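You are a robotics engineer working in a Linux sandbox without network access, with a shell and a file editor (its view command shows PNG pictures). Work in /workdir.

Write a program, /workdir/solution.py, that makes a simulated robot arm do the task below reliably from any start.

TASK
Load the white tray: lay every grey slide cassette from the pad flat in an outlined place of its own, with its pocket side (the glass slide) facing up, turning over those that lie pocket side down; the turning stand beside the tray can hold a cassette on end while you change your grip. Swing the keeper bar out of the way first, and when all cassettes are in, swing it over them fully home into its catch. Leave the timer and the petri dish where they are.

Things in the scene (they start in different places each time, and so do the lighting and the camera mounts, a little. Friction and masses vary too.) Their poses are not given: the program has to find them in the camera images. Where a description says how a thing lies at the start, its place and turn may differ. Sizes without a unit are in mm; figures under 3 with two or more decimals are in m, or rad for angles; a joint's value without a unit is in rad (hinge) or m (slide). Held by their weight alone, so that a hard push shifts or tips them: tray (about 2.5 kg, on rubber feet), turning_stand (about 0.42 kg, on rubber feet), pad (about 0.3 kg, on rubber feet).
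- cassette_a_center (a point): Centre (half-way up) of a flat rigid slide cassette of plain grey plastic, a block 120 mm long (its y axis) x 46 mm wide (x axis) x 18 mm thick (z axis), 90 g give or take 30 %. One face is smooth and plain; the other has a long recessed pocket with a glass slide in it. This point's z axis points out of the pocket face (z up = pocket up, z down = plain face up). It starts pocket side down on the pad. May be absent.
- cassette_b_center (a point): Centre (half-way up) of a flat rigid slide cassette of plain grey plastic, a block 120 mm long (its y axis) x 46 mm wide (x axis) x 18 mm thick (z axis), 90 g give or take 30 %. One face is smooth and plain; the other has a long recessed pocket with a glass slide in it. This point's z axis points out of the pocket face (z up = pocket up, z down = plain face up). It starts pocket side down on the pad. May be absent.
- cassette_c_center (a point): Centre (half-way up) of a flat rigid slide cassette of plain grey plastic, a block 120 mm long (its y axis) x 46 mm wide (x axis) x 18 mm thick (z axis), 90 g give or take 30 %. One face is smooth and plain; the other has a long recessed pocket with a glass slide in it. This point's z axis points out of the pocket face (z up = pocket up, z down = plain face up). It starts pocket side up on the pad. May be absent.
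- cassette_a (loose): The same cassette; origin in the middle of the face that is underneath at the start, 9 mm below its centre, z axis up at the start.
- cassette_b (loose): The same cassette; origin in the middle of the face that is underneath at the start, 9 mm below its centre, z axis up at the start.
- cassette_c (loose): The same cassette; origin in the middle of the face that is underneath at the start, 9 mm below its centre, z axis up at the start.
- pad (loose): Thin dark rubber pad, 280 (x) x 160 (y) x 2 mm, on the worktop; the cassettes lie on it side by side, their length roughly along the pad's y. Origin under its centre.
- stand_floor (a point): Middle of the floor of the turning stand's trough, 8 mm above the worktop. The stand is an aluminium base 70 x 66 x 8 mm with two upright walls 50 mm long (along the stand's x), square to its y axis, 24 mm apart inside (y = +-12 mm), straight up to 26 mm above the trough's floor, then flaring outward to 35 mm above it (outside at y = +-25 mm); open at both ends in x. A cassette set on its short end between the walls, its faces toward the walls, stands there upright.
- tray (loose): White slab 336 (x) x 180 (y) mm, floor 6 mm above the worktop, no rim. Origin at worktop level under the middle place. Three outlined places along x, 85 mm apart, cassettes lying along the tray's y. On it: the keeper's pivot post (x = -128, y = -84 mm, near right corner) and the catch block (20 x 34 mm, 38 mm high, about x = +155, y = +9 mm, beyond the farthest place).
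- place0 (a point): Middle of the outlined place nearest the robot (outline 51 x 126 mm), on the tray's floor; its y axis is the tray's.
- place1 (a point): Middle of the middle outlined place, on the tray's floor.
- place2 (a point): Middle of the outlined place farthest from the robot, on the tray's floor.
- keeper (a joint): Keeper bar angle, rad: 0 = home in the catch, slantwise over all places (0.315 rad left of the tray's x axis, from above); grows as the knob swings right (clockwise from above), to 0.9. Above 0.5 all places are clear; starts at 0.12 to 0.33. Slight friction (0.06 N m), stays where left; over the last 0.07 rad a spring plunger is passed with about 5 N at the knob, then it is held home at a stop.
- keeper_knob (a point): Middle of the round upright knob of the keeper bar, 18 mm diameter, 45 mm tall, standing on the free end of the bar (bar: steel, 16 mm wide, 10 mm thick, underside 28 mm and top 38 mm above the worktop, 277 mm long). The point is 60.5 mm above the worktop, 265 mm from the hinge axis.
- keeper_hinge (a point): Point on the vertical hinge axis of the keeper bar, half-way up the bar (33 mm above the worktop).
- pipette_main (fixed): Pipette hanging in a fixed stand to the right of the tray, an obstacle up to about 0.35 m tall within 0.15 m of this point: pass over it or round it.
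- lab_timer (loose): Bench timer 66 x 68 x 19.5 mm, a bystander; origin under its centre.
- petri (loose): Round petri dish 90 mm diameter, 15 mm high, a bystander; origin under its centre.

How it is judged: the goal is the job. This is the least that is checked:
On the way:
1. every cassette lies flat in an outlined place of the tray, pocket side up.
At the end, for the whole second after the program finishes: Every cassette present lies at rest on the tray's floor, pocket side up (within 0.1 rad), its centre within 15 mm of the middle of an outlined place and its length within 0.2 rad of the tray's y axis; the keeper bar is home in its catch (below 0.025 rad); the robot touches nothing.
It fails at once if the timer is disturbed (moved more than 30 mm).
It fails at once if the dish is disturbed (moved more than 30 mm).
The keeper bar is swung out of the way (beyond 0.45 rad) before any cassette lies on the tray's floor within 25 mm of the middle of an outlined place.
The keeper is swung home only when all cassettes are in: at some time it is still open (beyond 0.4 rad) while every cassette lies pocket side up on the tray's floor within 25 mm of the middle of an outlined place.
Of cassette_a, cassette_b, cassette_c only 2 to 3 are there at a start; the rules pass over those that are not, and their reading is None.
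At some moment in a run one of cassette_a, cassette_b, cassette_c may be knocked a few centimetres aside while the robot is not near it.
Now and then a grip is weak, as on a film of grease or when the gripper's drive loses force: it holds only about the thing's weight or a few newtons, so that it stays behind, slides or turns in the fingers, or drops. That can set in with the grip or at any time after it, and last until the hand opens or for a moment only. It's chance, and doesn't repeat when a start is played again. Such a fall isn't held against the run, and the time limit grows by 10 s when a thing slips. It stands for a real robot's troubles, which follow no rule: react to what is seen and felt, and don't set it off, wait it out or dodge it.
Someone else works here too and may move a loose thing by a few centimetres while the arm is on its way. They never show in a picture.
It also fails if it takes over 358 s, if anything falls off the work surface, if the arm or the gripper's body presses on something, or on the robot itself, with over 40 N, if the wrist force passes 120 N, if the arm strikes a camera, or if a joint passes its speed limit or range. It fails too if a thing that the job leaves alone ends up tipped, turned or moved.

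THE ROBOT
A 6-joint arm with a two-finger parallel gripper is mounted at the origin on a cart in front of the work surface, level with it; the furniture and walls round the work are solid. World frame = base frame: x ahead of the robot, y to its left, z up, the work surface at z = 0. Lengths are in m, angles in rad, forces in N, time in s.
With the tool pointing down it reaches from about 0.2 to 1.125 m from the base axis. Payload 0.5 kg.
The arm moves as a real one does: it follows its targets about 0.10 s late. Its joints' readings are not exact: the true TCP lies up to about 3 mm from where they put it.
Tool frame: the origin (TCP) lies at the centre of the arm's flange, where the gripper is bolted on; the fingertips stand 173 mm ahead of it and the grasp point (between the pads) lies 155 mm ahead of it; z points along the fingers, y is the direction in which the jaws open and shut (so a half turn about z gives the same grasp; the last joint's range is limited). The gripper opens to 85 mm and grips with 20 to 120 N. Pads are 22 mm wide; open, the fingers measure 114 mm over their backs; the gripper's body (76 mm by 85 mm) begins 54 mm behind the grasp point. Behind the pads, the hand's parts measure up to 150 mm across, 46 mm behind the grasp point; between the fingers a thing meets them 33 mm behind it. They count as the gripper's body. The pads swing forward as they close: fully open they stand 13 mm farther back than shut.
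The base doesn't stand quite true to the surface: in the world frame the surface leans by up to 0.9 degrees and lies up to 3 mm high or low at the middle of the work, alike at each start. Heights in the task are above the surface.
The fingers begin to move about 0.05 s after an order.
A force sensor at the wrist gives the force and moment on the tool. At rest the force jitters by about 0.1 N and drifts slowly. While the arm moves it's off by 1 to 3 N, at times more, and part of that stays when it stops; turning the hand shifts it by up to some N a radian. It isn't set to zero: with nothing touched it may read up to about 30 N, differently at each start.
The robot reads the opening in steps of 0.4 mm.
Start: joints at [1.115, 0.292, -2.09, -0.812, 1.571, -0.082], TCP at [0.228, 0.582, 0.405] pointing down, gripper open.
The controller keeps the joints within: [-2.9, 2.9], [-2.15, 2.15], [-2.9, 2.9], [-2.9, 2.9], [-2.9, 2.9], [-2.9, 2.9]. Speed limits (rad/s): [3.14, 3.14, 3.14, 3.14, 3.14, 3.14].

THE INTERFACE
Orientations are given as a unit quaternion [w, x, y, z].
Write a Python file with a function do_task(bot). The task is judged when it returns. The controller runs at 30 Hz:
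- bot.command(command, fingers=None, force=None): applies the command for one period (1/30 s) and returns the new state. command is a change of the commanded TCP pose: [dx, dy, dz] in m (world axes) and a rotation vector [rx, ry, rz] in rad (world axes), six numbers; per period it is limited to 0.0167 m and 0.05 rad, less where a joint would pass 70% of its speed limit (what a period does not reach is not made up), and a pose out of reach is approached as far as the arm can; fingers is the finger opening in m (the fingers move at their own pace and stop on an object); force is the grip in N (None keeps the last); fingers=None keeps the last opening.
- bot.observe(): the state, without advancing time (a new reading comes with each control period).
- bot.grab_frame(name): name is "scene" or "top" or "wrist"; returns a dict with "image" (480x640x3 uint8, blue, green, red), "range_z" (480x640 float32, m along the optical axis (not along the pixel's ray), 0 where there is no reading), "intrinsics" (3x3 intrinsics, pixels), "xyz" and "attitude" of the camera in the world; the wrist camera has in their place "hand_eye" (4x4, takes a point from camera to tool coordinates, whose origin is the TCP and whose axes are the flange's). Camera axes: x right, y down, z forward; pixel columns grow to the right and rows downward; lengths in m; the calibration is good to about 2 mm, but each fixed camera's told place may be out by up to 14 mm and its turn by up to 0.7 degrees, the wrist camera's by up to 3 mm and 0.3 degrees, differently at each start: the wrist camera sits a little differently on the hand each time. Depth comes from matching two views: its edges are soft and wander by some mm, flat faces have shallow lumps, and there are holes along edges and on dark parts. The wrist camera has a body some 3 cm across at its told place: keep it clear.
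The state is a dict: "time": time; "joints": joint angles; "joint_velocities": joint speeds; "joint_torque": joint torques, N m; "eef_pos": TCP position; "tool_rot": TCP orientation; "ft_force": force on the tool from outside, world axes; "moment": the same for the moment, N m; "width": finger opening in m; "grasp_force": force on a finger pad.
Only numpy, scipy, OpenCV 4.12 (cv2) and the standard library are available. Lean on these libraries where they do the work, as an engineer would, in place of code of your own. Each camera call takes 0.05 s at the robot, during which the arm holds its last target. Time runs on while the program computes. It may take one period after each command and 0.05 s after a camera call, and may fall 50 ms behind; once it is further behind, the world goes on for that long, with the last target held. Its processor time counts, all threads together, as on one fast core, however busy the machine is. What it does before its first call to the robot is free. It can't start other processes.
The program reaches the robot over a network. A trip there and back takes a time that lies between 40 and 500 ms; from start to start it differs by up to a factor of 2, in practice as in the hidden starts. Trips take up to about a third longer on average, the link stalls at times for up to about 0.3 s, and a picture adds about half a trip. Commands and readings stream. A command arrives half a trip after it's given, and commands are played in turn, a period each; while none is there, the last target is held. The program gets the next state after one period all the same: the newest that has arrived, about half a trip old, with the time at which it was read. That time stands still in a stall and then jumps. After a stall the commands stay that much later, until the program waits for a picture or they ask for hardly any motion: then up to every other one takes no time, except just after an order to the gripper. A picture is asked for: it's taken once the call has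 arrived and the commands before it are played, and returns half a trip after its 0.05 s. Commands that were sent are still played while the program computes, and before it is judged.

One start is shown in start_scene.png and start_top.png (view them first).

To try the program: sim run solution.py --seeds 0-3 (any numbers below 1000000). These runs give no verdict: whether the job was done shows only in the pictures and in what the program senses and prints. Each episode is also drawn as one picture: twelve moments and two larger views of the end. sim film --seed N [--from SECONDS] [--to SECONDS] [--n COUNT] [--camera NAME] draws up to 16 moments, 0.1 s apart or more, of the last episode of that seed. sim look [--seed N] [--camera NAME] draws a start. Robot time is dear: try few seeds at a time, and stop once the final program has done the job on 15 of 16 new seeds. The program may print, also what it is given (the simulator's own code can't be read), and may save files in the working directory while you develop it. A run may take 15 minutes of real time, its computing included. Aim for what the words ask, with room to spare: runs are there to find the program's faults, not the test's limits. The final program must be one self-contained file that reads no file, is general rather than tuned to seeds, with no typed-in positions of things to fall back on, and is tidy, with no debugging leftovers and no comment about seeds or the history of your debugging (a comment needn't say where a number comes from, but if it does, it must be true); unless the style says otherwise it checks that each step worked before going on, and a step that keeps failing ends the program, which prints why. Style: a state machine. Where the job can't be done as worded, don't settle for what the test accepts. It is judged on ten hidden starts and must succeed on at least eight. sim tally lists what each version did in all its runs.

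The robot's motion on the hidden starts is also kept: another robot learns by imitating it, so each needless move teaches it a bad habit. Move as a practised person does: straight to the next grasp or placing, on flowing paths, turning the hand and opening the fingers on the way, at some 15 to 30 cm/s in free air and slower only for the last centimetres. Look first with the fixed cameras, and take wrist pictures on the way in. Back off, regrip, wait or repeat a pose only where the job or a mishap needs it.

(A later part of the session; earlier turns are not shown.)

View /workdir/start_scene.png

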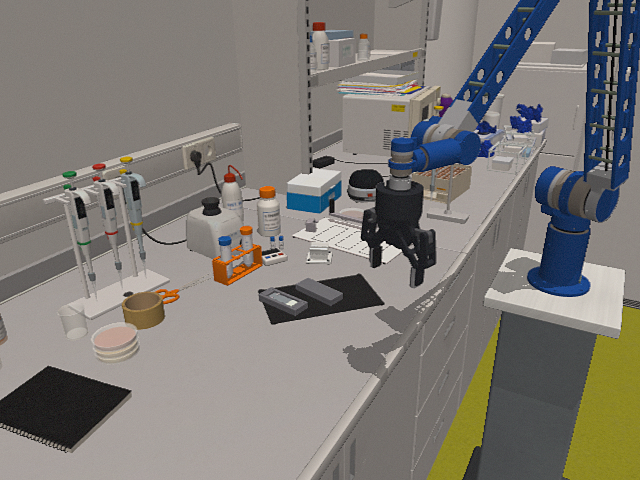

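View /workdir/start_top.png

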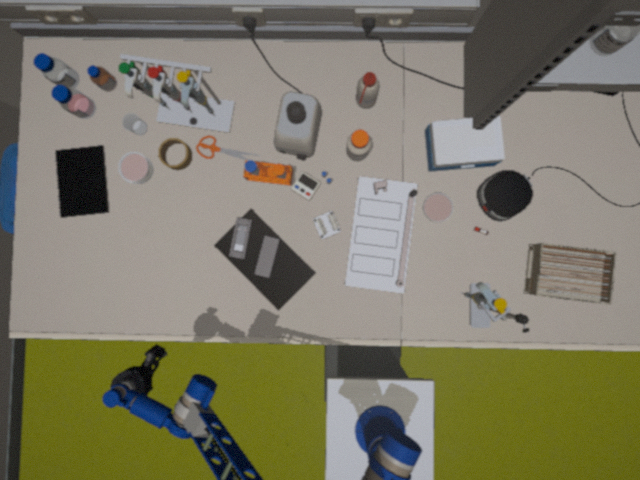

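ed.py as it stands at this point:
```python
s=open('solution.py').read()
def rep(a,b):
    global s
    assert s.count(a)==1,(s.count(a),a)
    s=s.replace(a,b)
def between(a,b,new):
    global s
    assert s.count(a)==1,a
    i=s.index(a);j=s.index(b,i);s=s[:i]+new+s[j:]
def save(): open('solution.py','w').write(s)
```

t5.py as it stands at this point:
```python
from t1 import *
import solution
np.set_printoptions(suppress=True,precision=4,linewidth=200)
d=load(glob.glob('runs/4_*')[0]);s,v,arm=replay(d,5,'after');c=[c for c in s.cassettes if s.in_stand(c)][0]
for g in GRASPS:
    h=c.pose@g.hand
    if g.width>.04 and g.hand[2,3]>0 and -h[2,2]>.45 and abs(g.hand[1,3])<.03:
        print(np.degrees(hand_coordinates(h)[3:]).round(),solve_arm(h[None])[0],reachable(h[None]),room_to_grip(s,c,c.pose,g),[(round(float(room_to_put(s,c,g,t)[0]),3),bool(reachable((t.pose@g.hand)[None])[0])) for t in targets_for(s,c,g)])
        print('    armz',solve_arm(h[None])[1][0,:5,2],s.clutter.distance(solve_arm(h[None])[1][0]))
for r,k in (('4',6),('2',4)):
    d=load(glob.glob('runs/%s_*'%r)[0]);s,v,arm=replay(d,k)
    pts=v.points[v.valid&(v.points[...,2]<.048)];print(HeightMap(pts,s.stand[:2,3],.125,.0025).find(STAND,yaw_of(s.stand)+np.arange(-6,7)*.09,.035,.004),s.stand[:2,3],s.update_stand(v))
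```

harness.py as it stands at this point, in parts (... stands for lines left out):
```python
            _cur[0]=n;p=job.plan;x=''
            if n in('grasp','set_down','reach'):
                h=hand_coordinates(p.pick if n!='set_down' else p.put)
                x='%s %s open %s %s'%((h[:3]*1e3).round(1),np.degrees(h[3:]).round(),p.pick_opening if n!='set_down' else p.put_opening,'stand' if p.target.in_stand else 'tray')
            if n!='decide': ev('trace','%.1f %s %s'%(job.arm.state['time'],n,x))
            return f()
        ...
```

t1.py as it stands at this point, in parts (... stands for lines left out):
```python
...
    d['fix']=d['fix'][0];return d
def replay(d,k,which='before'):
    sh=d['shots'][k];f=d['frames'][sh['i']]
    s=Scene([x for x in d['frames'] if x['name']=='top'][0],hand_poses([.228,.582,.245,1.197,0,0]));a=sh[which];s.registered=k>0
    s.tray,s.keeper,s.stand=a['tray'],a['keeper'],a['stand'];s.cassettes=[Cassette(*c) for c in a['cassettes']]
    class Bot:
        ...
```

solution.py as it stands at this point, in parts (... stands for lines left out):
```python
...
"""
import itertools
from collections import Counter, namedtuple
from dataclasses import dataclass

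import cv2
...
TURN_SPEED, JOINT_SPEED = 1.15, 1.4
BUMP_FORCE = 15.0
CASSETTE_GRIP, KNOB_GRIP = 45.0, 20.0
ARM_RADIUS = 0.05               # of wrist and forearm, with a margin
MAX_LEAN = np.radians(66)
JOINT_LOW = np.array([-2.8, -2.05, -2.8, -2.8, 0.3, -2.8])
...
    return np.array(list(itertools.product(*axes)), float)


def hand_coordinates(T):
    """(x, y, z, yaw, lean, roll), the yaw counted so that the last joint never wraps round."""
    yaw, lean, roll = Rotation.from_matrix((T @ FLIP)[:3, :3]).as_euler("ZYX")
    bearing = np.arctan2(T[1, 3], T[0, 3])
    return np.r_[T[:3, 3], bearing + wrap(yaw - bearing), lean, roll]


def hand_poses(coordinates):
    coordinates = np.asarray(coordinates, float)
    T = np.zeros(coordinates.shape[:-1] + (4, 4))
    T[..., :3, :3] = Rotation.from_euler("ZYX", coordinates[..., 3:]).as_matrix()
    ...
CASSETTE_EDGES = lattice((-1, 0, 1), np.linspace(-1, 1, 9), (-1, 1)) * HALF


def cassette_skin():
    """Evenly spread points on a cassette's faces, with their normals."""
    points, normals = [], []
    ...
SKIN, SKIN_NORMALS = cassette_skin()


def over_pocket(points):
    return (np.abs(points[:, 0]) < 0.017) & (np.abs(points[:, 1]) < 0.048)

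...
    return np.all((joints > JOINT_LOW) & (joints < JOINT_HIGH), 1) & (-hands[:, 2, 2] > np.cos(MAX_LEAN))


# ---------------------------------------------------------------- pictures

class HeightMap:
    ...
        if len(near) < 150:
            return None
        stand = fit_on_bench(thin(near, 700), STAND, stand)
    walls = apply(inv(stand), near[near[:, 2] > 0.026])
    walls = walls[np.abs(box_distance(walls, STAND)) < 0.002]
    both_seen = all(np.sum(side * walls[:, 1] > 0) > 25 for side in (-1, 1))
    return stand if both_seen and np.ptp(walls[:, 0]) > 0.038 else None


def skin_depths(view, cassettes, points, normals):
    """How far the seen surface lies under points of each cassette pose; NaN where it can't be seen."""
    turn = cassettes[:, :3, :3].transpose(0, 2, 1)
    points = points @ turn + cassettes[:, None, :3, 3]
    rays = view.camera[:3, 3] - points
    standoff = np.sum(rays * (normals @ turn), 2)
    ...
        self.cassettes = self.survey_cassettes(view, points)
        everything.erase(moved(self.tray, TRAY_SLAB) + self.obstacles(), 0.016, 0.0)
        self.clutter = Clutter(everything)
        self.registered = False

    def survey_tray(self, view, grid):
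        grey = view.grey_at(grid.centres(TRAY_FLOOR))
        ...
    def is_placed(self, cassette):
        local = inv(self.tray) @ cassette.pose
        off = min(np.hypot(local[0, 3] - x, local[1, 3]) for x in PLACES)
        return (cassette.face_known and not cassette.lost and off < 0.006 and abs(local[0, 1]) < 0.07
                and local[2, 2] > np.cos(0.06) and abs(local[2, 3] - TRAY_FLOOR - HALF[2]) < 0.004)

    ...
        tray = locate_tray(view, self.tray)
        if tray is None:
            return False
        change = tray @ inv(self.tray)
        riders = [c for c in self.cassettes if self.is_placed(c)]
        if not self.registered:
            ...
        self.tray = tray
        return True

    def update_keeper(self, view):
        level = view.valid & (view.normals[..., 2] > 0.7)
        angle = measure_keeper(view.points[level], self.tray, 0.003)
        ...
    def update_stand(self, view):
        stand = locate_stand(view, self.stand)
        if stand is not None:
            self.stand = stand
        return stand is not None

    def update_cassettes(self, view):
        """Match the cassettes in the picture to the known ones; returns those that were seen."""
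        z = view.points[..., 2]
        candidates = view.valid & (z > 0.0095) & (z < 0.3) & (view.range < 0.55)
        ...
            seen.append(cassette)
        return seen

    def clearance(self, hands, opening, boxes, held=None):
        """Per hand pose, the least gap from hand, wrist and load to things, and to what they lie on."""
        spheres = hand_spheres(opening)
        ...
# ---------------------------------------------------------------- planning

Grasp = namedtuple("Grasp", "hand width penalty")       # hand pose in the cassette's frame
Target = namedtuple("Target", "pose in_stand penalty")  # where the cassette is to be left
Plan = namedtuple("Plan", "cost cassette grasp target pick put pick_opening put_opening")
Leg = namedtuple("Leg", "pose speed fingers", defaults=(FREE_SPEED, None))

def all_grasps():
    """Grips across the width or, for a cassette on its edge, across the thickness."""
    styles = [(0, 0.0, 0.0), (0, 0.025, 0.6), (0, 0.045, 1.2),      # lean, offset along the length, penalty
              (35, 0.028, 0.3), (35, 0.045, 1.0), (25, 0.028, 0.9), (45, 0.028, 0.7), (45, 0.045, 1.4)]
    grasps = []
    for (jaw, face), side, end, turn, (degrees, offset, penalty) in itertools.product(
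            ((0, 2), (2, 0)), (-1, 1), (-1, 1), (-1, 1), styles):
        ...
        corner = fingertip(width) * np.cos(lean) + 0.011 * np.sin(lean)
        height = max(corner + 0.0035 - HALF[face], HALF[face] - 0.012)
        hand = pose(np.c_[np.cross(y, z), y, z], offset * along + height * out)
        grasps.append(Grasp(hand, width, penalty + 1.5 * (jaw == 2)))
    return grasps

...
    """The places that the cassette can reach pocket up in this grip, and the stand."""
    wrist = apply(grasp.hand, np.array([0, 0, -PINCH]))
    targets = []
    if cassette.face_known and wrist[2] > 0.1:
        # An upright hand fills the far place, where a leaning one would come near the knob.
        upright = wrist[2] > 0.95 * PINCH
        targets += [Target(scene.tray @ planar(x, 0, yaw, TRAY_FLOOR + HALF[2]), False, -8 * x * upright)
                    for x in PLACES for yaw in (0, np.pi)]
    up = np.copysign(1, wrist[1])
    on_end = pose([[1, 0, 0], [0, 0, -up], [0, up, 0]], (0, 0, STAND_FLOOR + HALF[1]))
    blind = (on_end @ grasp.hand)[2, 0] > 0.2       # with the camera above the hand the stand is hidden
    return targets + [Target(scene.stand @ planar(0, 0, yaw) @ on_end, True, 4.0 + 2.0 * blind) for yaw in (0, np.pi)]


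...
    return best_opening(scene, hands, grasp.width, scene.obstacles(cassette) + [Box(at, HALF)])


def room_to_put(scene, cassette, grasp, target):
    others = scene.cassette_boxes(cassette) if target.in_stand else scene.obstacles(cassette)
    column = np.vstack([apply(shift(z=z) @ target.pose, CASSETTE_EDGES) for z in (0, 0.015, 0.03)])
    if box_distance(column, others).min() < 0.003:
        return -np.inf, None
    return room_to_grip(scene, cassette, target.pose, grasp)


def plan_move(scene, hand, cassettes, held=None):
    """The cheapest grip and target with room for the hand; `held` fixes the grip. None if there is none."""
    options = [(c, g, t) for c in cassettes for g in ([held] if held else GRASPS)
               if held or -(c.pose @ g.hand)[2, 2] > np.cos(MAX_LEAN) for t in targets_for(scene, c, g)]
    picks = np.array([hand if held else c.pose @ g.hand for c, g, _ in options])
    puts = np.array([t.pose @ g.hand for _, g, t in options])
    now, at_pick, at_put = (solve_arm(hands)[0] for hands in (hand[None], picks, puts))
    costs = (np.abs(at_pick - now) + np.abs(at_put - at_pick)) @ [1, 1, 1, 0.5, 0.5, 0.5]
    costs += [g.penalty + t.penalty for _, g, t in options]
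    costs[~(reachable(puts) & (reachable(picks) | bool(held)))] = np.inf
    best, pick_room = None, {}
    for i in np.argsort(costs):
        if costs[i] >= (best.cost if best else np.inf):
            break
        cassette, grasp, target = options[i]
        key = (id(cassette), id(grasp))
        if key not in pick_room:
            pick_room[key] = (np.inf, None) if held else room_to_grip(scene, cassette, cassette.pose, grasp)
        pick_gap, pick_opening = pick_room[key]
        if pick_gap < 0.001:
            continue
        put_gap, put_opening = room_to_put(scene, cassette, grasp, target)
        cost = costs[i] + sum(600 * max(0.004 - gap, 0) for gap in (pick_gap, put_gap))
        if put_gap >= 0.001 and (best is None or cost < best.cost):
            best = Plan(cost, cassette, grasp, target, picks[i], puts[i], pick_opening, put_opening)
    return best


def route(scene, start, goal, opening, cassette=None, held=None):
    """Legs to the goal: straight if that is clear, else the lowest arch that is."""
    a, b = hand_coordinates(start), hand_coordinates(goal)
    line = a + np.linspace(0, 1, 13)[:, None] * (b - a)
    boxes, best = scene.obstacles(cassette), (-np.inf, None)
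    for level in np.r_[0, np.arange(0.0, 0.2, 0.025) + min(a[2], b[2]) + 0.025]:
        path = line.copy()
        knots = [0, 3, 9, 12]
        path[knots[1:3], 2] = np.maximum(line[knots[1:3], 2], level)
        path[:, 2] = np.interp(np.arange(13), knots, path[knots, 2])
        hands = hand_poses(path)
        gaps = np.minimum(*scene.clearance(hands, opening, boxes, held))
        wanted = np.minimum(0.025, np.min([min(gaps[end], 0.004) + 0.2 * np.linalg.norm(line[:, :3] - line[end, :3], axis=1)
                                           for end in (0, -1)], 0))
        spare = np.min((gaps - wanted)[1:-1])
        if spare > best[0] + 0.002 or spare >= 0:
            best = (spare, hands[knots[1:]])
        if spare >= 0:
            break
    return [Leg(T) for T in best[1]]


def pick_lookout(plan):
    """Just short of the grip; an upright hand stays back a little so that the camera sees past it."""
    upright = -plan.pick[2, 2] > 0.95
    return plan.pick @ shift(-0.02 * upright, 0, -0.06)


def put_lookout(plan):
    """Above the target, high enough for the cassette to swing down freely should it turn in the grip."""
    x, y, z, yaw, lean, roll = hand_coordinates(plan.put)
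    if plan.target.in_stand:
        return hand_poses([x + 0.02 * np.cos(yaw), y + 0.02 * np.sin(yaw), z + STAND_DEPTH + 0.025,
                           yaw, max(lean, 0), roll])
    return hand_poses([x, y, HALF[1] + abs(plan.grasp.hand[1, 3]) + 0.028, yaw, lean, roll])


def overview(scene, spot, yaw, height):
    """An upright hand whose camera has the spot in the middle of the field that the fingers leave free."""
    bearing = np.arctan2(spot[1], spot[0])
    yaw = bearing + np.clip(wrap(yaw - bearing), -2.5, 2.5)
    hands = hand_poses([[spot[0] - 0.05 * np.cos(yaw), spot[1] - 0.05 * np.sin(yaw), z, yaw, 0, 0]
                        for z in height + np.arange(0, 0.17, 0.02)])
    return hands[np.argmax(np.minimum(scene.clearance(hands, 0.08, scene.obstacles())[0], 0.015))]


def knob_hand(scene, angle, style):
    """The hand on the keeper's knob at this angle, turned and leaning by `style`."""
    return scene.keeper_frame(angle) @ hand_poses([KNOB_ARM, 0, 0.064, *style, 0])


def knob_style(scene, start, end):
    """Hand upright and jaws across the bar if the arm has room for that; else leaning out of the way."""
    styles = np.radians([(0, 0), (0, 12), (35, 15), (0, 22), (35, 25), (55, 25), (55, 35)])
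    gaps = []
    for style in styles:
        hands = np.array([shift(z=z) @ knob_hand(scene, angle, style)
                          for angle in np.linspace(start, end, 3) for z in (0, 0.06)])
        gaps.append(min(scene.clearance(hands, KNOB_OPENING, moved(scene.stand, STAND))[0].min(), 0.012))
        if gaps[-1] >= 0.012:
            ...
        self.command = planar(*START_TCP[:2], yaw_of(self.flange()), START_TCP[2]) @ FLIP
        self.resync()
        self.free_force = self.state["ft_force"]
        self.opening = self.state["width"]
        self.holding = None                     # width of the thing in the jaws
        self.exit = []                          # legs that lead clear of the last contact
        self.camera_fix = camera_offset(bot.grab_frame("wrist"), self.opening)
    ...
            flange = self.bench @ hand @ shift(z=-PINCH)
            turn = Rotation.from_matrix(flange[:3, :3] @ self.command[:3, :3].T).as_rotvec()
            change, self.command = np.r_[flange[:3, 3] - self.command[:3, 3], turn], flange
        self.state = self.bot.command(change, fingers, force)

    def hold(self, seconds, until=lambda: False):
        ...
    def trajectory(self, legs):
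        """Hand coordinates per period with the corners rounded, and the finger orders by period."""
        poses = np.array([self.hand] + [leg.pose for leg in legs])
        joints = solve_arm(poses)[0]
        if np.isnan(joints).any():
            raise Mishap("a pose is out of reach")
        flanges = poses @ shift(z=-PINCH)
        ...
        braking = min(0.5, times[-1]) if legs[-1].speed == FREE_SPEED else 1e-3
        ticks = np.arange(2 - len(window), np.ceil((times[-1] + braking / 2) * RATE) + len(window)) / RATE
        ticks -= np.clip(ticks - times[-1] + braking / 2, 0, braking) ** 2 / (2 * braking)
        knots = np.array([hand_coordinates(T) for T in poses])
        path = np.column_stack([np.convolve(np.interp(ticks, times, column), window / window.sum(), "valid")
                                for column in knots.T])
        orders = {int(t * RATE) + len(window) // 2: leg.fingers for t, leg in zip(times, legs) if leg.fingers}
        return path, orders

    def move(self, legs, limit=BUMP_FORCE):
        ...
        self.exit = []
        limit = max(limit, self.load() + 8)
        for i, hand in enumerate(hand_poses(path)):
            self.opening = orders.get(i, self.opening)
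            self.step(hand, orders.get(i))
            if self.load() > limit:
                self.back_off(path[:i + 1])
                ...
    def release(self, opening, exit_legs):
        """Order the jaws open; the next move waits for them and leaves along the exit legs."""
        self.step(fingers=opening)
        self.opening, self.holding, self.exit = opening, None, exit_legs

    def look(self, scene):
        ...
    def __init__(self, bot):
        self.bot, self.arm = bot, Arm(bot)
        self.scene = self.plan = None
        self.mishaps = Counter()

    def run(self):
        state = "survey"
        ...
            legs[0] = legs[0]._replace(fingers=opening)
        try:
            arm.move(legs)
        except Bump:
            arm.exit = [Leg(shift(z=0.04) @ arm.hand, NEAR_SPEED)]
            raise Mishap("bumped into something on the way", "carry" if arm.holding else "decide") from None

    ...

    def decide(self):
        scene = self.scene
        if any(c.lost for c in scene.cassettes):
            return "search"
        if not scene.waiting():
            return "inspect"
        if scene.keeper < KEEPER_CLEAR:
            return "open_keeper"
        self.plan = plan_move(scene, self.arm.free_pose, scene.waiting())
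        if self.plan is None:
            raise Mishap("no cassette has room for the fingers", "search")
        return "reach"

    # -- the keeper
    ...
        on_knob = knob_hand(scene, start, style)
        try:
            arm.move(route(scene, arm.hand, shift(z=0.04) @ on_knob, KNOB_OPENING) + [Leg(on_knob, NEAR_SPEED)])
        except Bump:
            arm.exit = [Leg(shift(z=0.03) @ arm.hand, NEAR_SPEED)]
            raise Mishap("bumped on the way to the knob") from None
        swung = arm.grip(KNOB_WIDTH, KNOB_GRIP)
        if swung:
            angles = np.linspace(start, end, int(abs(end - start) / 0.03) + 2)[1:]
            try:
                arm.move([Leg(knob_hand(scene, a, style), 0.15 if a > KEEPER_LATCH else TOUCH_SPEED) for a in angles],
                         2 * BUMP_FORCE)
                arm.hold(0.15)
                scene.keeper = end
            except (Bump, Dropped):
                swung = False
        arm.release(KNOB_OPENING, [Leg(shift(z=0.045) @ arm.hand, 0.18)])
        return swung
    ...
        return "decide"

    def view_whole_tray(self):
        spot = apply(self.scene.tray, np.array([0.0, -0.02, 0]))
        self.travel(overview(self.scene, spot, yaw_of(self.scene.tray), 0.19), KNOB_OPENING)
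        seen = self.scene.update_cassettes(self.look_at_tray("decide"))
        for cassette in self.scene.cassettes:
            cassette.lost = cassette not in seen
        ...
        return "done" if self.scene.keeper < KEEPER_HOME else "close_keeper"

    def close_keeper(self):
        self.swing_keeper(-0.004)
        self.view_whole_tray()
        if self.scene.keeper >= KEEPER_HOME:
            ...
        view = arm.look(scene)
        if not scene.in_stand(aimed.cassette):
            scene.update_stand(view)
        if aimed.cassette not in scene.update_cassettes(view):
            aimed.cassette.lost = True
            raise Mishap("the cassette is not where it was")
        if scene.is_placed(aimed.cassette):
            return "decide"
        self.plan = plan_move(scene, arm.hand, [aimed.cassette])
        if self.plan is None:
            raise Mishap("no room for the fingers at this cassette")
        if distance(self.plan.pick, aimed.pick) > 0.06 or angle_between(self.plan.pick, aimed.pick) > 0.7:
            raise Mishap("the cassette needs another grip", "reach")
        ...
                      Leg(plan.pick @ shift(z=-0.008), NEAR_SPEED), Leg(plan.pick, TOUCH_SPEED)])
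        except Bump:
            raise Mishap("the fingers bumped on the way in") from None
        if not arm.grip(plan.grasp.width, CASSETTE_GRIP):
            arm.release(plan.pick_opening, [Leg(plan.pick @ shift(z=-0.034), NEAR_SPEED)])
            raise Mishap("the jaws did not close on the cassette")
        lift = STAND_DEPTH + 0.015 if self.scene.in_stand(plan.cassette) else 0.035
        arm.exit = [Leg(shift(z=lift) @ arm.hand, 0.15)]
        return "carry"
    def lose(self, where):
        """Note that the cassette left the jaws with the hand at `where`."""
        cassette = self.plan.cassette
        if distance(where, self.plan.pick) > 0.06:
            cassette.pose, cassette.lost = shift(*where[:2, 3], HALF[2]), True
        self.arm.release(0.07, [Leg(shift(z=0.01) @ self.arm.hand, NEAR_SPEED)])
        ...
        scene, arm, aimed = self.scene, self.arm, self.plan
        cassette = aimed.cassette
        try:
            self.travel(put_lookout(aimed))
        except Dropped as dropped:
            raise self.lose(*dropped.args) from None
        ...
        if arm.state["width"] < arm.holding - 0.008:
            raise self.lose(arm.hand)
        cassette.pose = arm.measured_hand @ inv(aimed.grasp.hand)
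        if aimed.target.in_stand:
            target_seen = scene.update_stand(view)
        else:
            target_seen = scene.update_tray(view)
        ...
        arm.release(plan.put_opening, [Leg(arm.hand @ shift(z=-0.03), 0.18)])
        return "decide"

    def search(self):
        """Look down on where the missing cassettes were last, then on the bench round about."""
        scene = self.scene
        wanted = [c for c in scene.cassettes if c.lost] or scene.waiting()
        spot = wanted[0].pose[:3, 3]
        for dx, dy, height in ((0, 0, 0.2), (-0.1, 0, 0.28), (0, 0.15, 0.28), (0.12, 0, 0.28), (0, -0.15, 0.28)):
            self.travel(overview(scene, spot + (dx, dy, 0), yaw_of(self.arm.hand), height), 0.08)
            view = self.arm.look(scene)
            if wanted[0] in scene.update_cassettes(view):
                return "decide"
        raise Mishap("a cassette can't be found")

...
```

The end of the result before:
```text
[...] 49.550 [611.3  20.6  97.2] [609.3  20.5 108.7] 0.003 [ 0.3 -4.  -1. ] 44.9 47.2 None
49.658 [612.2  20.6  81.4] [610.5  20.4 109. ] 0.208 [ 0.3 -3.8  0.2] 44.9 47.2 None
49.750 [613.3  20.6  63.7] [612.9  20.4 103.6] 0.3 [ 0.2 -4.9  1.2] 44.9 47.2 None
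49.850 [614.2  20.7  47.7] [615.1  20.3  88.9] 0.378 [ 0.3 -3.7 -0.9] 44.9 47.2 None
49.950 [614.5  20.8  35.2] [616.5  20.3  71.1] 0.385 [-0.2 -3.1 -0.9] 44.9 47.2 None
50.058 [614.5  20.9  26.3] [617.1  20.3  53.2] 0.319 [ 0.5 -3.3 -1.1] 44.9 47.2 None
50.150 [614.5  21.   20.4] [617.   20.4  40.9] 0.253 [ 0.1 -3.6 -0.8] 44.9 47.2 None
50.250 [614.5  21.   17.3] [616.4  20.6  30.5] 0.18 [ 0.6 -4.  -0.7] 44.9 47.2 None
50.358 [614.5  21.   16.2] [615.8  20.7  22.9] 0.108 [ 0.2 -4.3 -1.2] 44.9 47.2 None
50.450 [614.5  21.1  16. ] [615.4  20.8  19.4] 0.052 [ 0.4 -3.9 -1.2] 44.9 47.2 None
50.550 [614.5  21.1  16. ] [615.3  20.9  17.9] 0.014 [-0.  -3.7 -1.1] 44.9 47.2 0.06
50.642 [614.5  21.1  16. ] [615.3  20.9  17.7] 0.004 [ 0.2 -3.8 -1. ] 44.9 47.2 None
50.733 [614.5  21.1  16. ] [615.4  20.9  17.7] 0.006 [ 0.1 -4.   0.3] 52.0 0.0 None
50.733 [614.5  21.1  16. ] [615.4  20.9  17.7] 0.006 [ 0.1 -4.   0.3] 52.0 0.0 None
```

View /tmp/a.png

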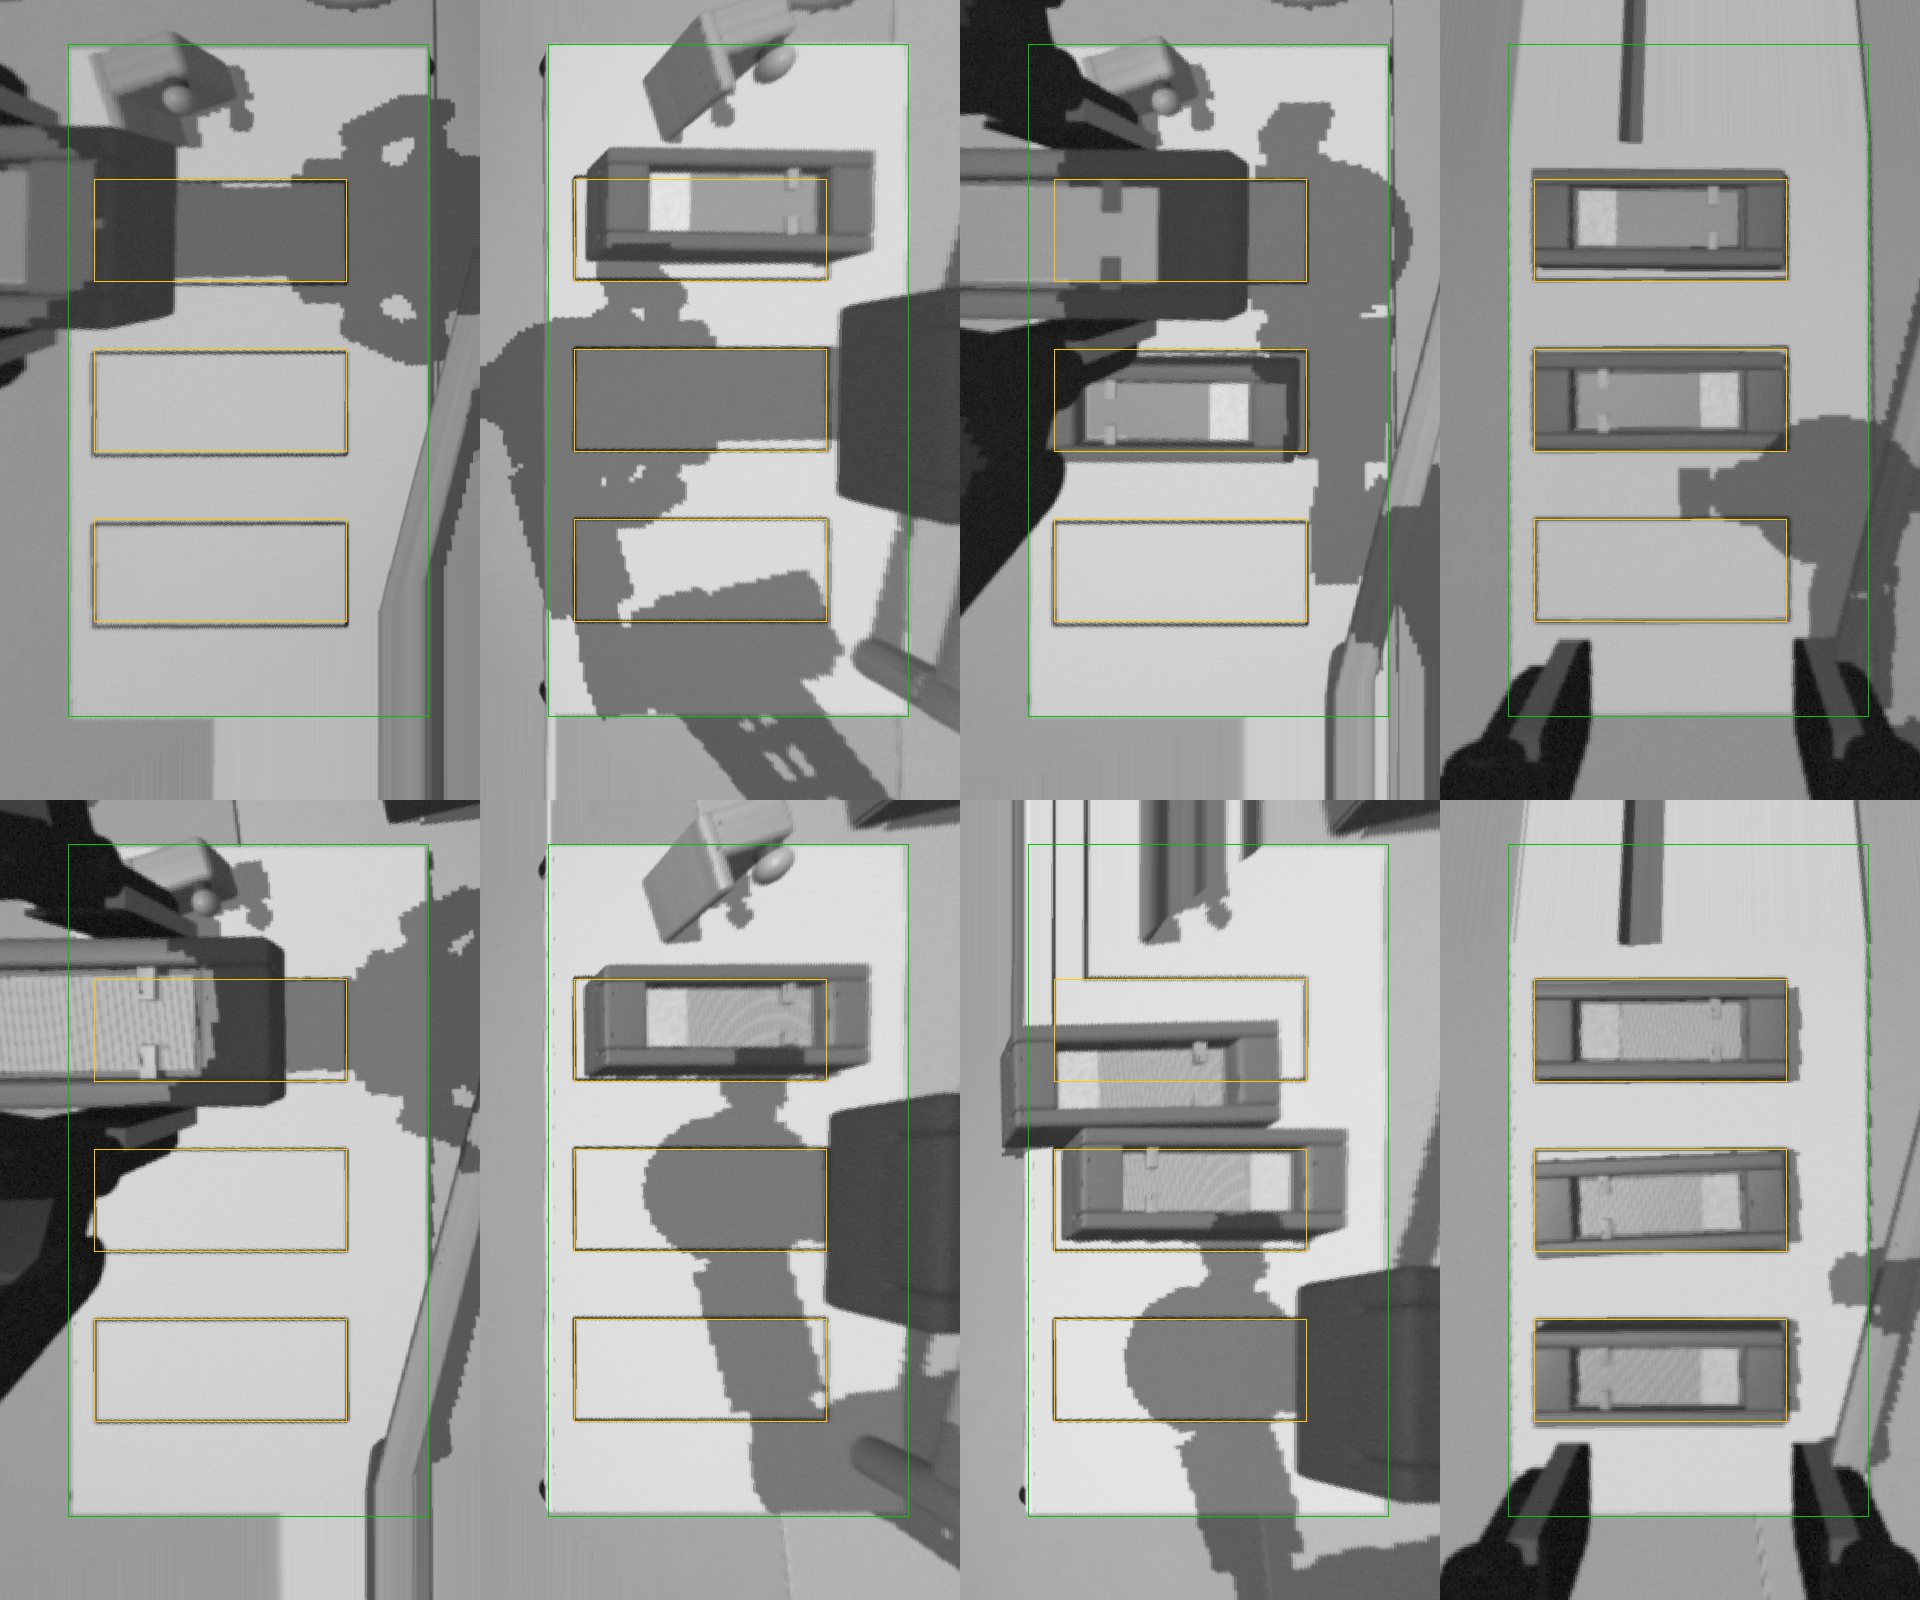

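```bash
cd /workdir; python3 - <<'E'
from ed import *
rep("1.15, 1.4\n","1.25, 1.5\n")
rep("ARM_RADIUS = 0.05  ","ARM_RADIUS = 0.045 ")
# vectorised coordinates and timing
between("def hand_coordinates(","def hand_poses",'''def hand_coordinates(T):
    """(x, y, z, yaw, lean, roll), the yaw counted so that the last joint never wraps round."""
    angles = Rotation.from_matrix((T @ FLIP)[..., :3, :3]).as_euler("ZYX")
    bearing = np.arctan2(T[..., 1, 3], T[..., 0, 3])
    angles[..., 0] = bearing + wrap(angles[..., 0] - bearing)
    return np.concatenate([T[..., :3, 3], angles], -1)


''')
rep("# ---------------------------------------------------------------- pictures",'''def travel_times(starts, goals, speeds=FREE_SPEED):
    """Seconds between hand poses, within the speeds set for pinch point, flange, turning and joints."""
    change = hand_coordinates(goals) - hand_coordinates(starts)
    flange = ((goals - starts) @ shift(z=-PINCH))[:, :3, 3]
    joints = solve_arm(goals)[0] - solve_arm(starts)[0]
    return np.max([np.linalg.norm(change[:, :3], axis=1) / speeds, np.linalg.norm(flange, axis=1) / 0.33,
                   np.linalg.norm(change[:, 3:], axis=1) / TURN_SPEED, np.abs(joints).max(1) / JOINT_SPEED], 0)


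# ---------------------------------------------------------------- pictures''')
between("        joints = solve_arm(poses)[0]\n","        window = ","""        times = np.cumsum(np.r_[0, 1e-3 + travel_times(poses[:-1], poses[1:], [leg.speed for leg in legs])])
        if np.isnan(times[-1]):
            raise Mishap("a pose is out of reach", "carry" if self.holding else "decide")
""")
rep("""        knots = np.array([hand_coordinates(T) for T in poses])
""","")
rep("for column in knots.T])","for column in hand_coordinates(poses).T])")
# skins
between("def cassette_skin():","def over_pocket",'''def skin(boxes):
    """Evenly spread points on the outer faces of a shape, with their normals."""
    points, normals = [], []
    for (T, half), axis, side in itertools.product(boxes, range(3), (-1, 1)):
        ticks = [np.linspace(0.0025 - h, h - 0.0025, round(h / 0.003)) for h in half]
        ticks[axis] = [side * half[axis]]
        points.append(apply(T, lattice(*ticks)))
        normals.append(np.tile(side * T[:3, axis], (len(points[-1]), 1)))
    points, normals = np.vstack(points), np.vstack(normals)
    outside = box_distance(points + 0.002 * normals, boxes) > 0.001
    return points[outside], normals[outside]


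SKIN, SKIN_NORMALS = skin([Box(np.eye(4), HALF)])
STAND_SKIN, STAND_NORMALS = skin(STAND)


''')
between("    walls = apply(inv(stand), near","def skin_depths","""    under = skin_depths(view, stand[None], STAND_SKIN, STAND_NORMALS)[0]
    z = STAND_SKIN[:, 2]
    confirmed, refuted = (np.abs(under) < 0.003) & (z > 0.004), (under > 0.005) & (z > 0.004)
    walls = STAND_SKIN[confirmed & (z > 0.022)]
    convincing = len(walls) > 20 and np.ptp(walls[:, 0]) > 0.035 and refuted.sum() < 0.12 * confirmed.sum()
    return stand if convincing else None


""")
rep('''def skin_depths(view, cassettes, points, normals):
    """How far the seen surface lies under points of each cassette pose; NaN where it can't be seen."""
    turn = cassettes[:, :3, :3].transpose(0, 2, 1)
    points = points @ turn + cassettes[:, None, :3, 3]''','''def skin_depths(view, poses, points, normals):
    """How far the seen surface lies under a shape's points, per pose; NaN where it can't be seen."""
    turn = poses[:, :3, :3].transpose(0, 2, 1)
    points = points @ turn + poses[:, None, :3, 3]''')
# scene
rep("        self.registered = False\n","        self.rough = {*self.cassettes, \"stand\"}     # so far seen by the top camera only\n")
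rep("off < 0.006 and","off < 0.007 and")
between("        change = tray @ inv(self.tray)","    def update_keeper","""        for cassette in filter(self.is_placed, self.cassettes):
            cassette.pose = tray @ inv(self.tray) @ cassette.pose
        self.tray = tray
        return True

""")
rep("""            self.stand = stand
""","""            self.stand = stand
            self.rough.discard("stand")
""")
rep('''    def update_cassettes(self, view):
        """Match the cassettes in the picture to the known ones; returns those that were seen."""''','''    def update_cassettes(self, view, tray_seen=False):
        """Match the cassettes in the picture to the known ones; returns those that were seen."""''')
between("        seen = []\n","    def clearance","""        seen, offsets = [], []
        for i, j in zip(*linear_sum_assignment(cost)):
            if cost[i, j] >= 0.12:
                continue
            cassette, T = self.cassettes[i], found[j]
            seen.append(cassette)
            if self.is_placed(cassette) and not tray_seen and gaps[i, j] < 0.02:
                continue        # only a picture that also shows the tray can judge so small a shift
            if cassette in self.rough and gaps[i, j] < 0.03:
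                offsets.append((T - cassette.pose)[:2, 3])
            self.rough.discard(cassette)
            side, agreement = pocket_side(view, T), T[:3, 2] @ cassette.pose[:3, 2]
            cassette.face_known = side != 0 or (cassette.face_known and not cassette.lost and abs(agreement) > 0.7)
            cassette.pose = T if (side or agreement) > 0 else T @ FLIP
            cassette.lost = False
        if offsets:
            self.correct_rough(shift(*np.mean(offsets, 0)))
        return seen

    def correct_rough(self, top_camera_error):
        if "stand" in self.rough:
            self.stand = top_camera_error @ self.stand
        for cassette in self.rough - {"stand"}:
            cassette.pose = top_camera_error @ cassette.pose
        self.rough.clear()

""")
# planning
rep("""Target = namedtuple("Target", "pose in_stand penalty")  # where the cassette is to be left""","""Target = namedtuple("Target", "pose kind penalty")      # kind: "tray", "stand" or "back" where it lay""")
between("    styles = [(0, 0.0, 0.0)","    grasps = []","""    # lean in degrees, offset along the length, penalty in seconds
    styles = [(0, 0.0, 0.0), (0, 0.025, 1.0), (0, 0.045, 1.6), (35, 0.028, 1.2), (35, 0.045, 2.2),
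              (25, 0.028, 2.0), (45, 0.028, 2.0), (45, 0.045, 2.8)]
""")
rep("penalty + 1.5 * (jaw == 2)","penalty + 4.0 * (jaw == 2)")
rep("if cassette.face_known and wrist[2] > 0.1:","if cassette.face_known and wrist[2] > 0.1 and scene.keeper > KEEPER_CLEAR:")
rep("""False, -8 * x * upright)""",""""tray", -8 * x * upright)""")
rep("""    return targets + [Target(scene.stand @ planar(0, 0, yaw) @ on_end, True, 4.0 + 2.0 * blind) for yaw in (0, np.pi)]""","""    return targets + [Target(scene.stand @ planar(0, 0, yaw) @ on_end, "stand", 12.0 + 3.0 * blind)
                      for yaw in (0, np.pi)]""")
between("def room_to_put(","def route(",'''def room_to_put(scene, cassette, grasp, target):
    others = scene.obstacles(cassette) if target.kind == "tray" else scene.cassette_boxes(cassette)
    column = np.vstack([apply(shift(z=z) @ target.pose, CASSETTE_EDGES) for z in (0, 0.015, 0.03)])
    if target.kind != "back" and box_distance(column, others).min() < 0.003:
        return -np.inf, None
    return room_to_grip(scene, cassette, target.pose, grasp)


@contextmanager
def imagined(cassette, at):
    real, cassette.pose = cassette.pose, at
    try:
        yield
    finally:
        cassette.pose = real


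def options_for(scene, cassettes, kinds=("tray", "stand")):
    return [(c, g, t) for c in cassettes for g in GRASPS if -(c.pose @ g.hand)[2, 2] > np.cos(MAX_LEAN)
            for t in targets_for(scene, c, g) if t.kind in kinds]


def onward_cost(scene, cassette, target, hand):
    """Seconds from leaving a cassette in the stand to laying it in the tray, at most 10."""
    with imagined(cassette, target.pose):
        plan = best_plan(scene, hand, options_for(scene, [cassette], ["tray"]))
    return min(plan.cost, 10.0) if plan else 10.0


def best_plan(scene, hand, options, holding=False):
    """The quickest (cassette, grasp, target) option with room for the hand, or None."""
    if not options:
        return None
    picks = np.array([hand if holding else c.pose @ g.hand for c, g, _ in options])
    puts = np.array([t.pose @ g.hand for _, g, t in options])
    costs = travel_times(hand[None], picks) + travel_times(picks, puts) + [g.penalty + t.penalty for _, g, t in options]
    costs[~(reachable(puts) & (reachable(picks) | holding))] = np.inf
    best, pick_room, onward = None, {}, {}
    for i in np.argsort(costs):
        cassette, grasp, target = options[i]
        if costs[i] >= (best.cost if best else np.inf):
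            break
        cost = costs[i]
        if target.kind == "stand" and not holding:
            key = tuple(np.rint(np.r_[target.pose[:2, 2], puts[i, :2, 1]] * 2))
            if key not in onward:
                onward[key] = onward_cost(scene, cassette, target, puts[i])
            cost += max(onward[key] - 4.0, 0)
        if best and cost >= best.cost:
            continue
        key = (cassette, id(grasp))
        if key not in pick_room:
            pick_room[key] = (np.inf, None) if holding else room_to_grip(scene, cassette, cassette.pose, grasp)
        pick_gap, pick_opening = pick_room[key]
        if pick_gap < 0.001:
            continue
        put_gap, put_opening = room_to_put(scene, cassette, grasp, target)
        cost += sum(800 * max(0.004 - gap, 0) for gap in (pick_gap, put_gap))
        if put_gap >= 0.001 and (best is None or cost < best.cost):
            best = Plan(cost, cassette, grasp, target, picks[i], puts[i], pick_opening, put_opening)
    return best


def plan_move(scene, hand, cassettes):
    return best_plan(scene, hand, options_for(scene, cassettes))


def plan_push(scene, hand, cassette):
    """Start and end pose of a push with shut jaws that makes room to grip a cassette, or None."""
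    best = (np.inf, None)
    corners = apply(cassette.pose, CASSETTE_EDGES)
    lengthwise = np.arctan2(cassette.pose[1, 1], cassette.pose[0, 1])
    for quarter, length, turn in itertools.product(range(4), (0.04, 0.06), (0, np.pi)):
        course = planar(*cassette.pose[:2, 3], lengthwise + quarter * np.pi / 2)
        behind = apply(inv(course), corners)[:, 0].min() - 0.011
        z = max(corners[:, 2].min(), 0.002) + fingertip(0.0) + 0.007
        hands = np.array([course @ planar(behind + x, 0, turn, z) @ FLIP for x in (-0.008, length / 2, length)])
        if not reachable(hands).all() or np.min(scene.clearance(hands, 0.0, scene.obstacles(cassette))) < 0.002:
            continue
        pushed = shift(*length * course[:2, 0]) @ cassette.pose
        swept = np.vstack([apply(pushed, CASSETTE_EDGES), (apply(pushed, CASSETTE_EDGES) + corners) / 2])
        boxes = scene.obstacles(cassette) + moved(scene.tray, TRAY_SLAB)
        crowding = min(box_distance(corners, boxes).min(), 0) - box_distance(swept, boxes).min()
        if crowding > 0.004 or scene.clutter.distance(swept).min() < 0.005:
            continue
        with imagined(cassette, pushed):
            plan = plan_move(scene, hands[-1], [cassette])
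        cost = travel_times(hand[None], hands[:1])[0] + 20 * length + (plan.cost if plan else 100)
        if cost < best[0]:
            best = (cost, (hands[0], hands[-1], pushed))
    return best[1]


''')
rep('"""Start and end pose of a push with shut jaws that makes room to grip a cassette, or None."""','"""(first hand pose, last hand pose, cassette pose) of a push that makes room to grip it, or None."""')
rep("from dataclasses import","from contextlib import contextmanager\nfrom dataclasses import")
rep("wanted = np.minimum(0.025, np.min([min(gaps[end], 0.004) + 0.2 * np.linalg.norm(line[:, :3] - line[end, :3], axis=1)\n                                           for end in (0, -1)], 0))",
"""wanted = np.minimum(0.02, np.minimum(min(gaps[0], 0.004) + 0.2 * gone, min(gaps[-1], 0.004) + 0.2 * gone[::-1]))""")
rep("""    boxes, best = scene.obstacles(cassette), (-np.inf, None)
""","""    gone = np.linalg.norm(line[:, :3] - a[:3], axis=1)
    boxes, best = scene.obstacles(cassette), (-np.inf, None)
""")
between("def put_lookout(","def overview(",'''def put_lookout(plan, wider):
    """Above the target, with room for the cassette to swing down; `wider` steps up for a better view."""
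    x, y, z, yaw, lean, roll = hand_coordinates(plan.put)
    hanging = HALF[1] + abs(plan.grasp.hand[1, 3])
    if plan.target.kind == "stand":
        x, y, lean = x + 0.008 * np.cos(yaw), y + 0.008 * np.sin(yaw), max(lean, 0)
        z = max(z, hanging) + STAND_DEPTH + 0.025
    else:
        z = max(z + 0.055, hanging + 0.022)
    return hand_poses([x, y, z + 0.025 * wider, yaw, lean * 0.6 ** wider, roll])


''')
# job
rep("""        self.mishaps = Counter()
""","""        self.mishaps = Counter()        # per state, since the last progress
        self.most_placed = 0
        self.origin = None              # where the held cassette was taken from
        self.poor_views = 0             # of the held cassette and its target, in a row
""")
rep("""        if any(c.lost for c in scene.cassettes):
""","""        placed = len(scene.cassettes) - len(scene.waiting())
        if placed > self.most_placed:
            self.most_placed, self.mishaps = placed, Counter()
        if any(c.lost for c in scene.cassettes):
""")
rep("""        if self.plan is None:
            raise Mishap("no cassette has room for the fingers", "search")
        return "reach\"""","""        return "reach" if self.plan else "nudge\"""")
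between("            angles = np.linspace(start, end","            except (Bump, Dropped)","""            angles = np.linspace(start, end, int(abs(end - start) / 0.03) + 2)[1:]
            legs = [Leg(knob_hand(scene, a, style), 0.15 if a > KEEPER_LATCH else TOUCH_SPEED) for a in angles]
            arm.step(fingers=KNOB_WIDTH + 0.0015)       # a little play, so that the hand can't drag the tray
            try:
                arm.move(legs, 2 * BUMP_FORCE)
                arm.hold(0.15)
                scene.keeper = max(end, 0.0)
""")
rep("except (Bump, Dropped):","except Bump:")
rep("self.swing_keeper(-0.004)","self.swing_keeper(-0.007)")
rep("""update_cassettes(self.look_at_tray("decide"))""","""update_cassettes(self.look_at_tray("decide"), tray_seen=True)""")
rep("np.array([0.0, -0.02, 0])","np.array([0.025, -0.02, 0])")
rep("""        if aimed.cassette not in scene.update_cassettes(view):
            aimed""","""        tray_seen = beyond_tray(aimed.cassette.pose[:3, 3], scene.tray) < 0 and scene.update_tray(view)
        if aimed.cassette not in scene.update_cassettes(view, tray_seen):
            aimed""")
rep("""        if not arm.grip(plan.grasp.width, CASSETTE_GRIP):""","""        if not arm.grip(plan.grasp.width, CASSETTE_GRIP) or arm.state["grasp_force"] < CASSETTE_GRIP / 4:""")
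rep("the jaws did not close on the cassette","the jaws got no firm hold of the cassette")
rep("""        lift = STAND_DEPTH""","""        self.origin, self.poor_views = plan.cassette.pose, 0
        lift = STAND_DEPTH""")
rep("if distance(where, self.plan.pick) > 0.06:","if distance(where, self.origin) > 0.08:")
rep("self.travel(put_lookout(aimed))","self.travel(put_lookout(aimed, min(self.poor_views, 3)))")
between("""        if aimed.target.in_stand:
            target_seen""","        except Bump:\n            raise Mishap(\"the cassette bumped","""        tray_seen = aimed.target.kind == "tray" and scene.update_tray(view)
        if tray_seen:
            scene.update_keeper(view)
        target_seen = scene.update_stand(view) if aimed.target.kind == "stand" else tray_seen
        if cassette not in scene.update_cassettes(view, tray_seen) or not (target_seen or aimed.target.kind == "back"):
            self.poor_views += 1
            raise Mishap("can't make out the cassette in the jaws and its target", "carry")
        self.poor_views = 0
        grasp = aimed.grasp._replace(hand=inv(cassette.pose) @ arm.measured_hand)
        # The cassette's pose is known up to half a turn about its pocket's axis.
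        targets = targets_for(scene, cassette, grasp) + [
            Target(self.origin @ planar(0, 0, yaw), "back", 40.0) for yaw in (0, np.pi)]
        plan = best_plan(scene, arm.hand, [(cassette, grasp, target) for target in targets], holding=True)
        if plan is None:
            raise Mishap("nowhere to put the cassette", "carry")
        self.plan = plan
        if (plan.target.kind != aimed.target.kind or distance(plan.put, aimed.put) > 0.06
                or angle_between(plan.put, aimed.put) > 0.25):
            raise Mishap("the cassette turned in the jaws, or its target moved or is taken", "carry")
        return "set_down"

    def set_down(self):
        arm, plan = self.arm, self.plan
        if plan.target.kind == "stand":
            # Slow through the flared mouth, where the arm is still settling sideways.
            profile = ((STAND_DEPTH + 0.008, 0.08), (STAND_DEPTH - 0.011, 0.05), (0.007, NEAR_SPEED))
        else:
            profile = ((0.032, 0.18), (0.009, NEAR_SPEED))
        try:
            arm.move([Leg(shift(z=z) @ plan.put, speed) for z, speed in profile + ((0.0, TOUCH_SPEED),)],
                     1.5 * BUMP_FORCE)
""")
rep("""            view = self.arm.look(scene)
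            if wanted[0] in scene.update_cassettes(view):
                return "decide\"""","""            if cassette in scene.update_cassettes(self.arm.look(scene)):
                return "decide\"""")
rep("""        wanted = [c for c in scene.cassettes if c.lost] or scene.waiting()
        spot = wanted[0].pose[:3, 3]
""","""        cassette = next(c for c in scene.cassettes if c.lost)
        spot = cassette.pose[:3, 3]
""")
rep('''"""Look down on where the missing cassettes were last''','''"""Look down on where a missing cassette was last''')
rep("    def search(self):",'''    def nudge(self):
        """No cassette has room for the fingers: look closely, and if that is so, push one clear."""
        scene, arm = self.scene, self.arm
        lying = sorted(scene.waiting(), key=lambda c: (abs(c.pose[2, 1]) > 0.9, distance(c.pose, scene.tray)))
        cassette = lying[self.mishaps["nudge"] % len(lying)]
        self.travel(overview(scene, cassette.pose[:3, 3], yaw_of(arm.hand), 0.12), 0.05)
        cassette.lost = cassette not in scene.update_cassettes(arm.look(scene))
        if cassette.lost or plan_move(scene, arm.hand, scene.waiting()):
            raise Mishap("the cassettes lie otherwise than thought")
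        push = plan_push(scene, arm.hand, cassette)
        if push is None:
            raise Mishap("a cassette can be neither gripped nor pushed clear")
        first, last, pushed = push
        legs = route(scene, arm.hand, shift(z=0.035) @ first, 0.0)
        legs[0] = legs[0]._replace(fingers=0.0)
        try:
            arm.move(legs + [Leg(first, 0.07), Leg(last, 0.06)])
            cassette.pose = pushed
        except Bump:
            pass
        arm.exit = [Leg(shift(*(first - last)[:2, 3] / 8, 0.035) @ arm.hand, NEAR_SPEED)]
        raise Mishap("a cassette was hemmed in and had to be pushed")

    def search(self):''')
rep("for t, leg in zip(times, legs) if leg.fingers}","for t, leg in zip(times, legs)}")
rep("""            self.opening = orders.get(i, self.opening)
            self.step(hand, orders.get(i))""","""            self.step(hand, orders.get(i))""")
rep("orders = {int(t * RATE) + len(window) // 2: leg.fingers for t, leg in zip(times, legs)}","orders = {int(t * RATE) + len(window) // 2: leg.fingers\n                  for t, leg in zip(times, legs) if leg.fingers is not None}")
rep("""        self.state = self.bot.command(change, fingers, force)""","""        if fingers is not None:
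            self.opening = fingers
        self.state = self.bot.command(change, fingers, force)""")
rep("self.opening, self.holding, self.exit = opening, None, exit_legs","self.holding, self.exit = None, exit_legs")
rep("""        self.opening = self.state["width"]
""","""        self.opening = self.state["width"]      # as last ordered
""")
save()
E
sed -i "s/'stand' if p.target.in_stand else 'tray'/p.target.kind/" harness.py; sed -i 's/s.registered=k>0/s.rough=set()/' t1.py
cat > t5.py <<'E'
from t1 import *
np.set_printoptions(suppress=True,precision=4,linewidth=200)
def P(p): print('   plan',None if p is None else (round(p.cost,1),np.degrees(hand_coordinates(p.pick)[3:]).round(),np.degrees(hand_coordinates(p.put)[3:]).round(),p.put[:3,3],p.target.kind))
for r in '1234':
  d=load(glob.glob('runs/%s_*'%r)[0])
  for k,sh in enumerate(d['shots'][:10]):
    s,v,arm=replay(d,k);b=s.stand.copy();ok=s.update_stand(v);print(r,k,d['frames'][sh['i']]['state'],ok,s.stand[:2,3] if ok else '',round(yaw_of(s.stand),3))
    if k in(3,5):
        s.update_cassettes(v);t=time.time();p=plan_move(s,arm.hand,s.waiting());P(p);print('   t',round(time.time()-t,3))
E
OMP_NUM_THREADS=1 python3 t5.py
```

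```text
1 0 open_keeper False  0.419
1 1 reach False  0.419
1 2 carry False  0.408
1 3 reach False  0.408
   plan (np.float64(15.3), array([  0., -35.,  -0.]), array([-67.,  55.,   0.]), array([0.5129, 0.3   , 0.096 ]), 'stand')
   t 0.015
1 4 carry True [0.5097 0.3   ] 0.395
1 5 reach True [0.5112 0.2993] 0.398
   plan (np.float64(2.7), array([113., -55.,  -1.]), array([89., 35.,  0.]), array([0.446 , 0.0743, 0.0245]), 'tray')
   t 0.008
1 6 carry False  0.395
1 7 reach False  0.395
1 8 reach False  0.395
1 9 inspect False  0.395
2 0 open_keeper False  0.419
2 1 reach False  0.419
2 2 carry False  0.419
2 3 reach False  0.419
   plan (np.float64(15.0), array([181., -35.,   0.]), array([114.,  55.,   0.]), array([0.4467, 0.2347, 0.096 ]), 'stand')
   t 0.012
2 4 carry True [0.4644 0.1951] 0.345
2 5 carry True [0.4641 0.1948] 0.344
   plan (np.float64(4.0), array([115., -55.,  -1.]), array([93., 35.,  0.]), array([0.4325, 0.0975, 0.0245]), 'tray')
   t 0.008
2 6 carry True [0.4646 0.1949] 0.347
2 7 carry True [0.4646 0.1949] 0.348
2 8 carry True [0.4641 0.1948] 0.346
2 9 carry True [0.4647 0.195 ] 0.349
3 0 open_keeper False  0.314
3 1 reach False  0.314
3 2 carry False  0.314
3 3 reach True [0.5119 0.1945] 0.413
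   plan (np.float64(15.6), array([  5., -35.,   0.]), array([114.,  55.,   0.]), array([0.5081, 0.2032, 0.096 ]), 'stand')
   t 0.048
3 4 carry True [0.5092 0.1935] 0.423
3 5 reach False  0.423
   plan (np.float64(3.8), array([114., -55.,   0.]), array([83., 35.,  0.]), array([0.5163, 0.0045, 0.0245]), 'tray')
   t 0.01
3 6 reach False  0.423
3 7 carry False  0.423
3 8 reach True [0.5119 0.1948] 0.416
3 9 carry True [0.5098 0.1939] 0.423
4 0 open_keeper False  0.628
4 1 reach True [0.4723 0.2476] 0.654
4 2 carry False  0.653
4 3 reach True [0.4738 0.2477] 0.665
   plan (np.float64(15.0), array([  5., -35.,   0.]), array([-52.,  55.,  -0.]), array([0.4796, 0.2403, 0.096 ]), 'stand')
   t 0.016
4 4 carry True [0.4712 0.2458] 0.649
4 5 reach True [0.4715 0.2466] 0.651
   plan (np.float64(4.1), array([127., -55.,   0.]), array([89., 35.,  0.]), array([0.4431, 0.0895, 0.0245]), 'tray')
   t 0.013
4 6 carry True [0.4708 0.2459] 0.651
4 7 carry True [0.4709 0.2452] 0.65
4 8 carry True [0.4713 0.2455] 0.647
4 9 carry True [0.4707 0.245 ] 0.651
/workdir/solution.py:869: UserWarning: Gimbal lock detected. Setting third angle to zero since it is not possible to uniquely determine all angles.
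  costs = travel_times(hand[None], picks) + travel_times(picks, puts) + [g.penalty + t.penalty for _, g, t in options]
```

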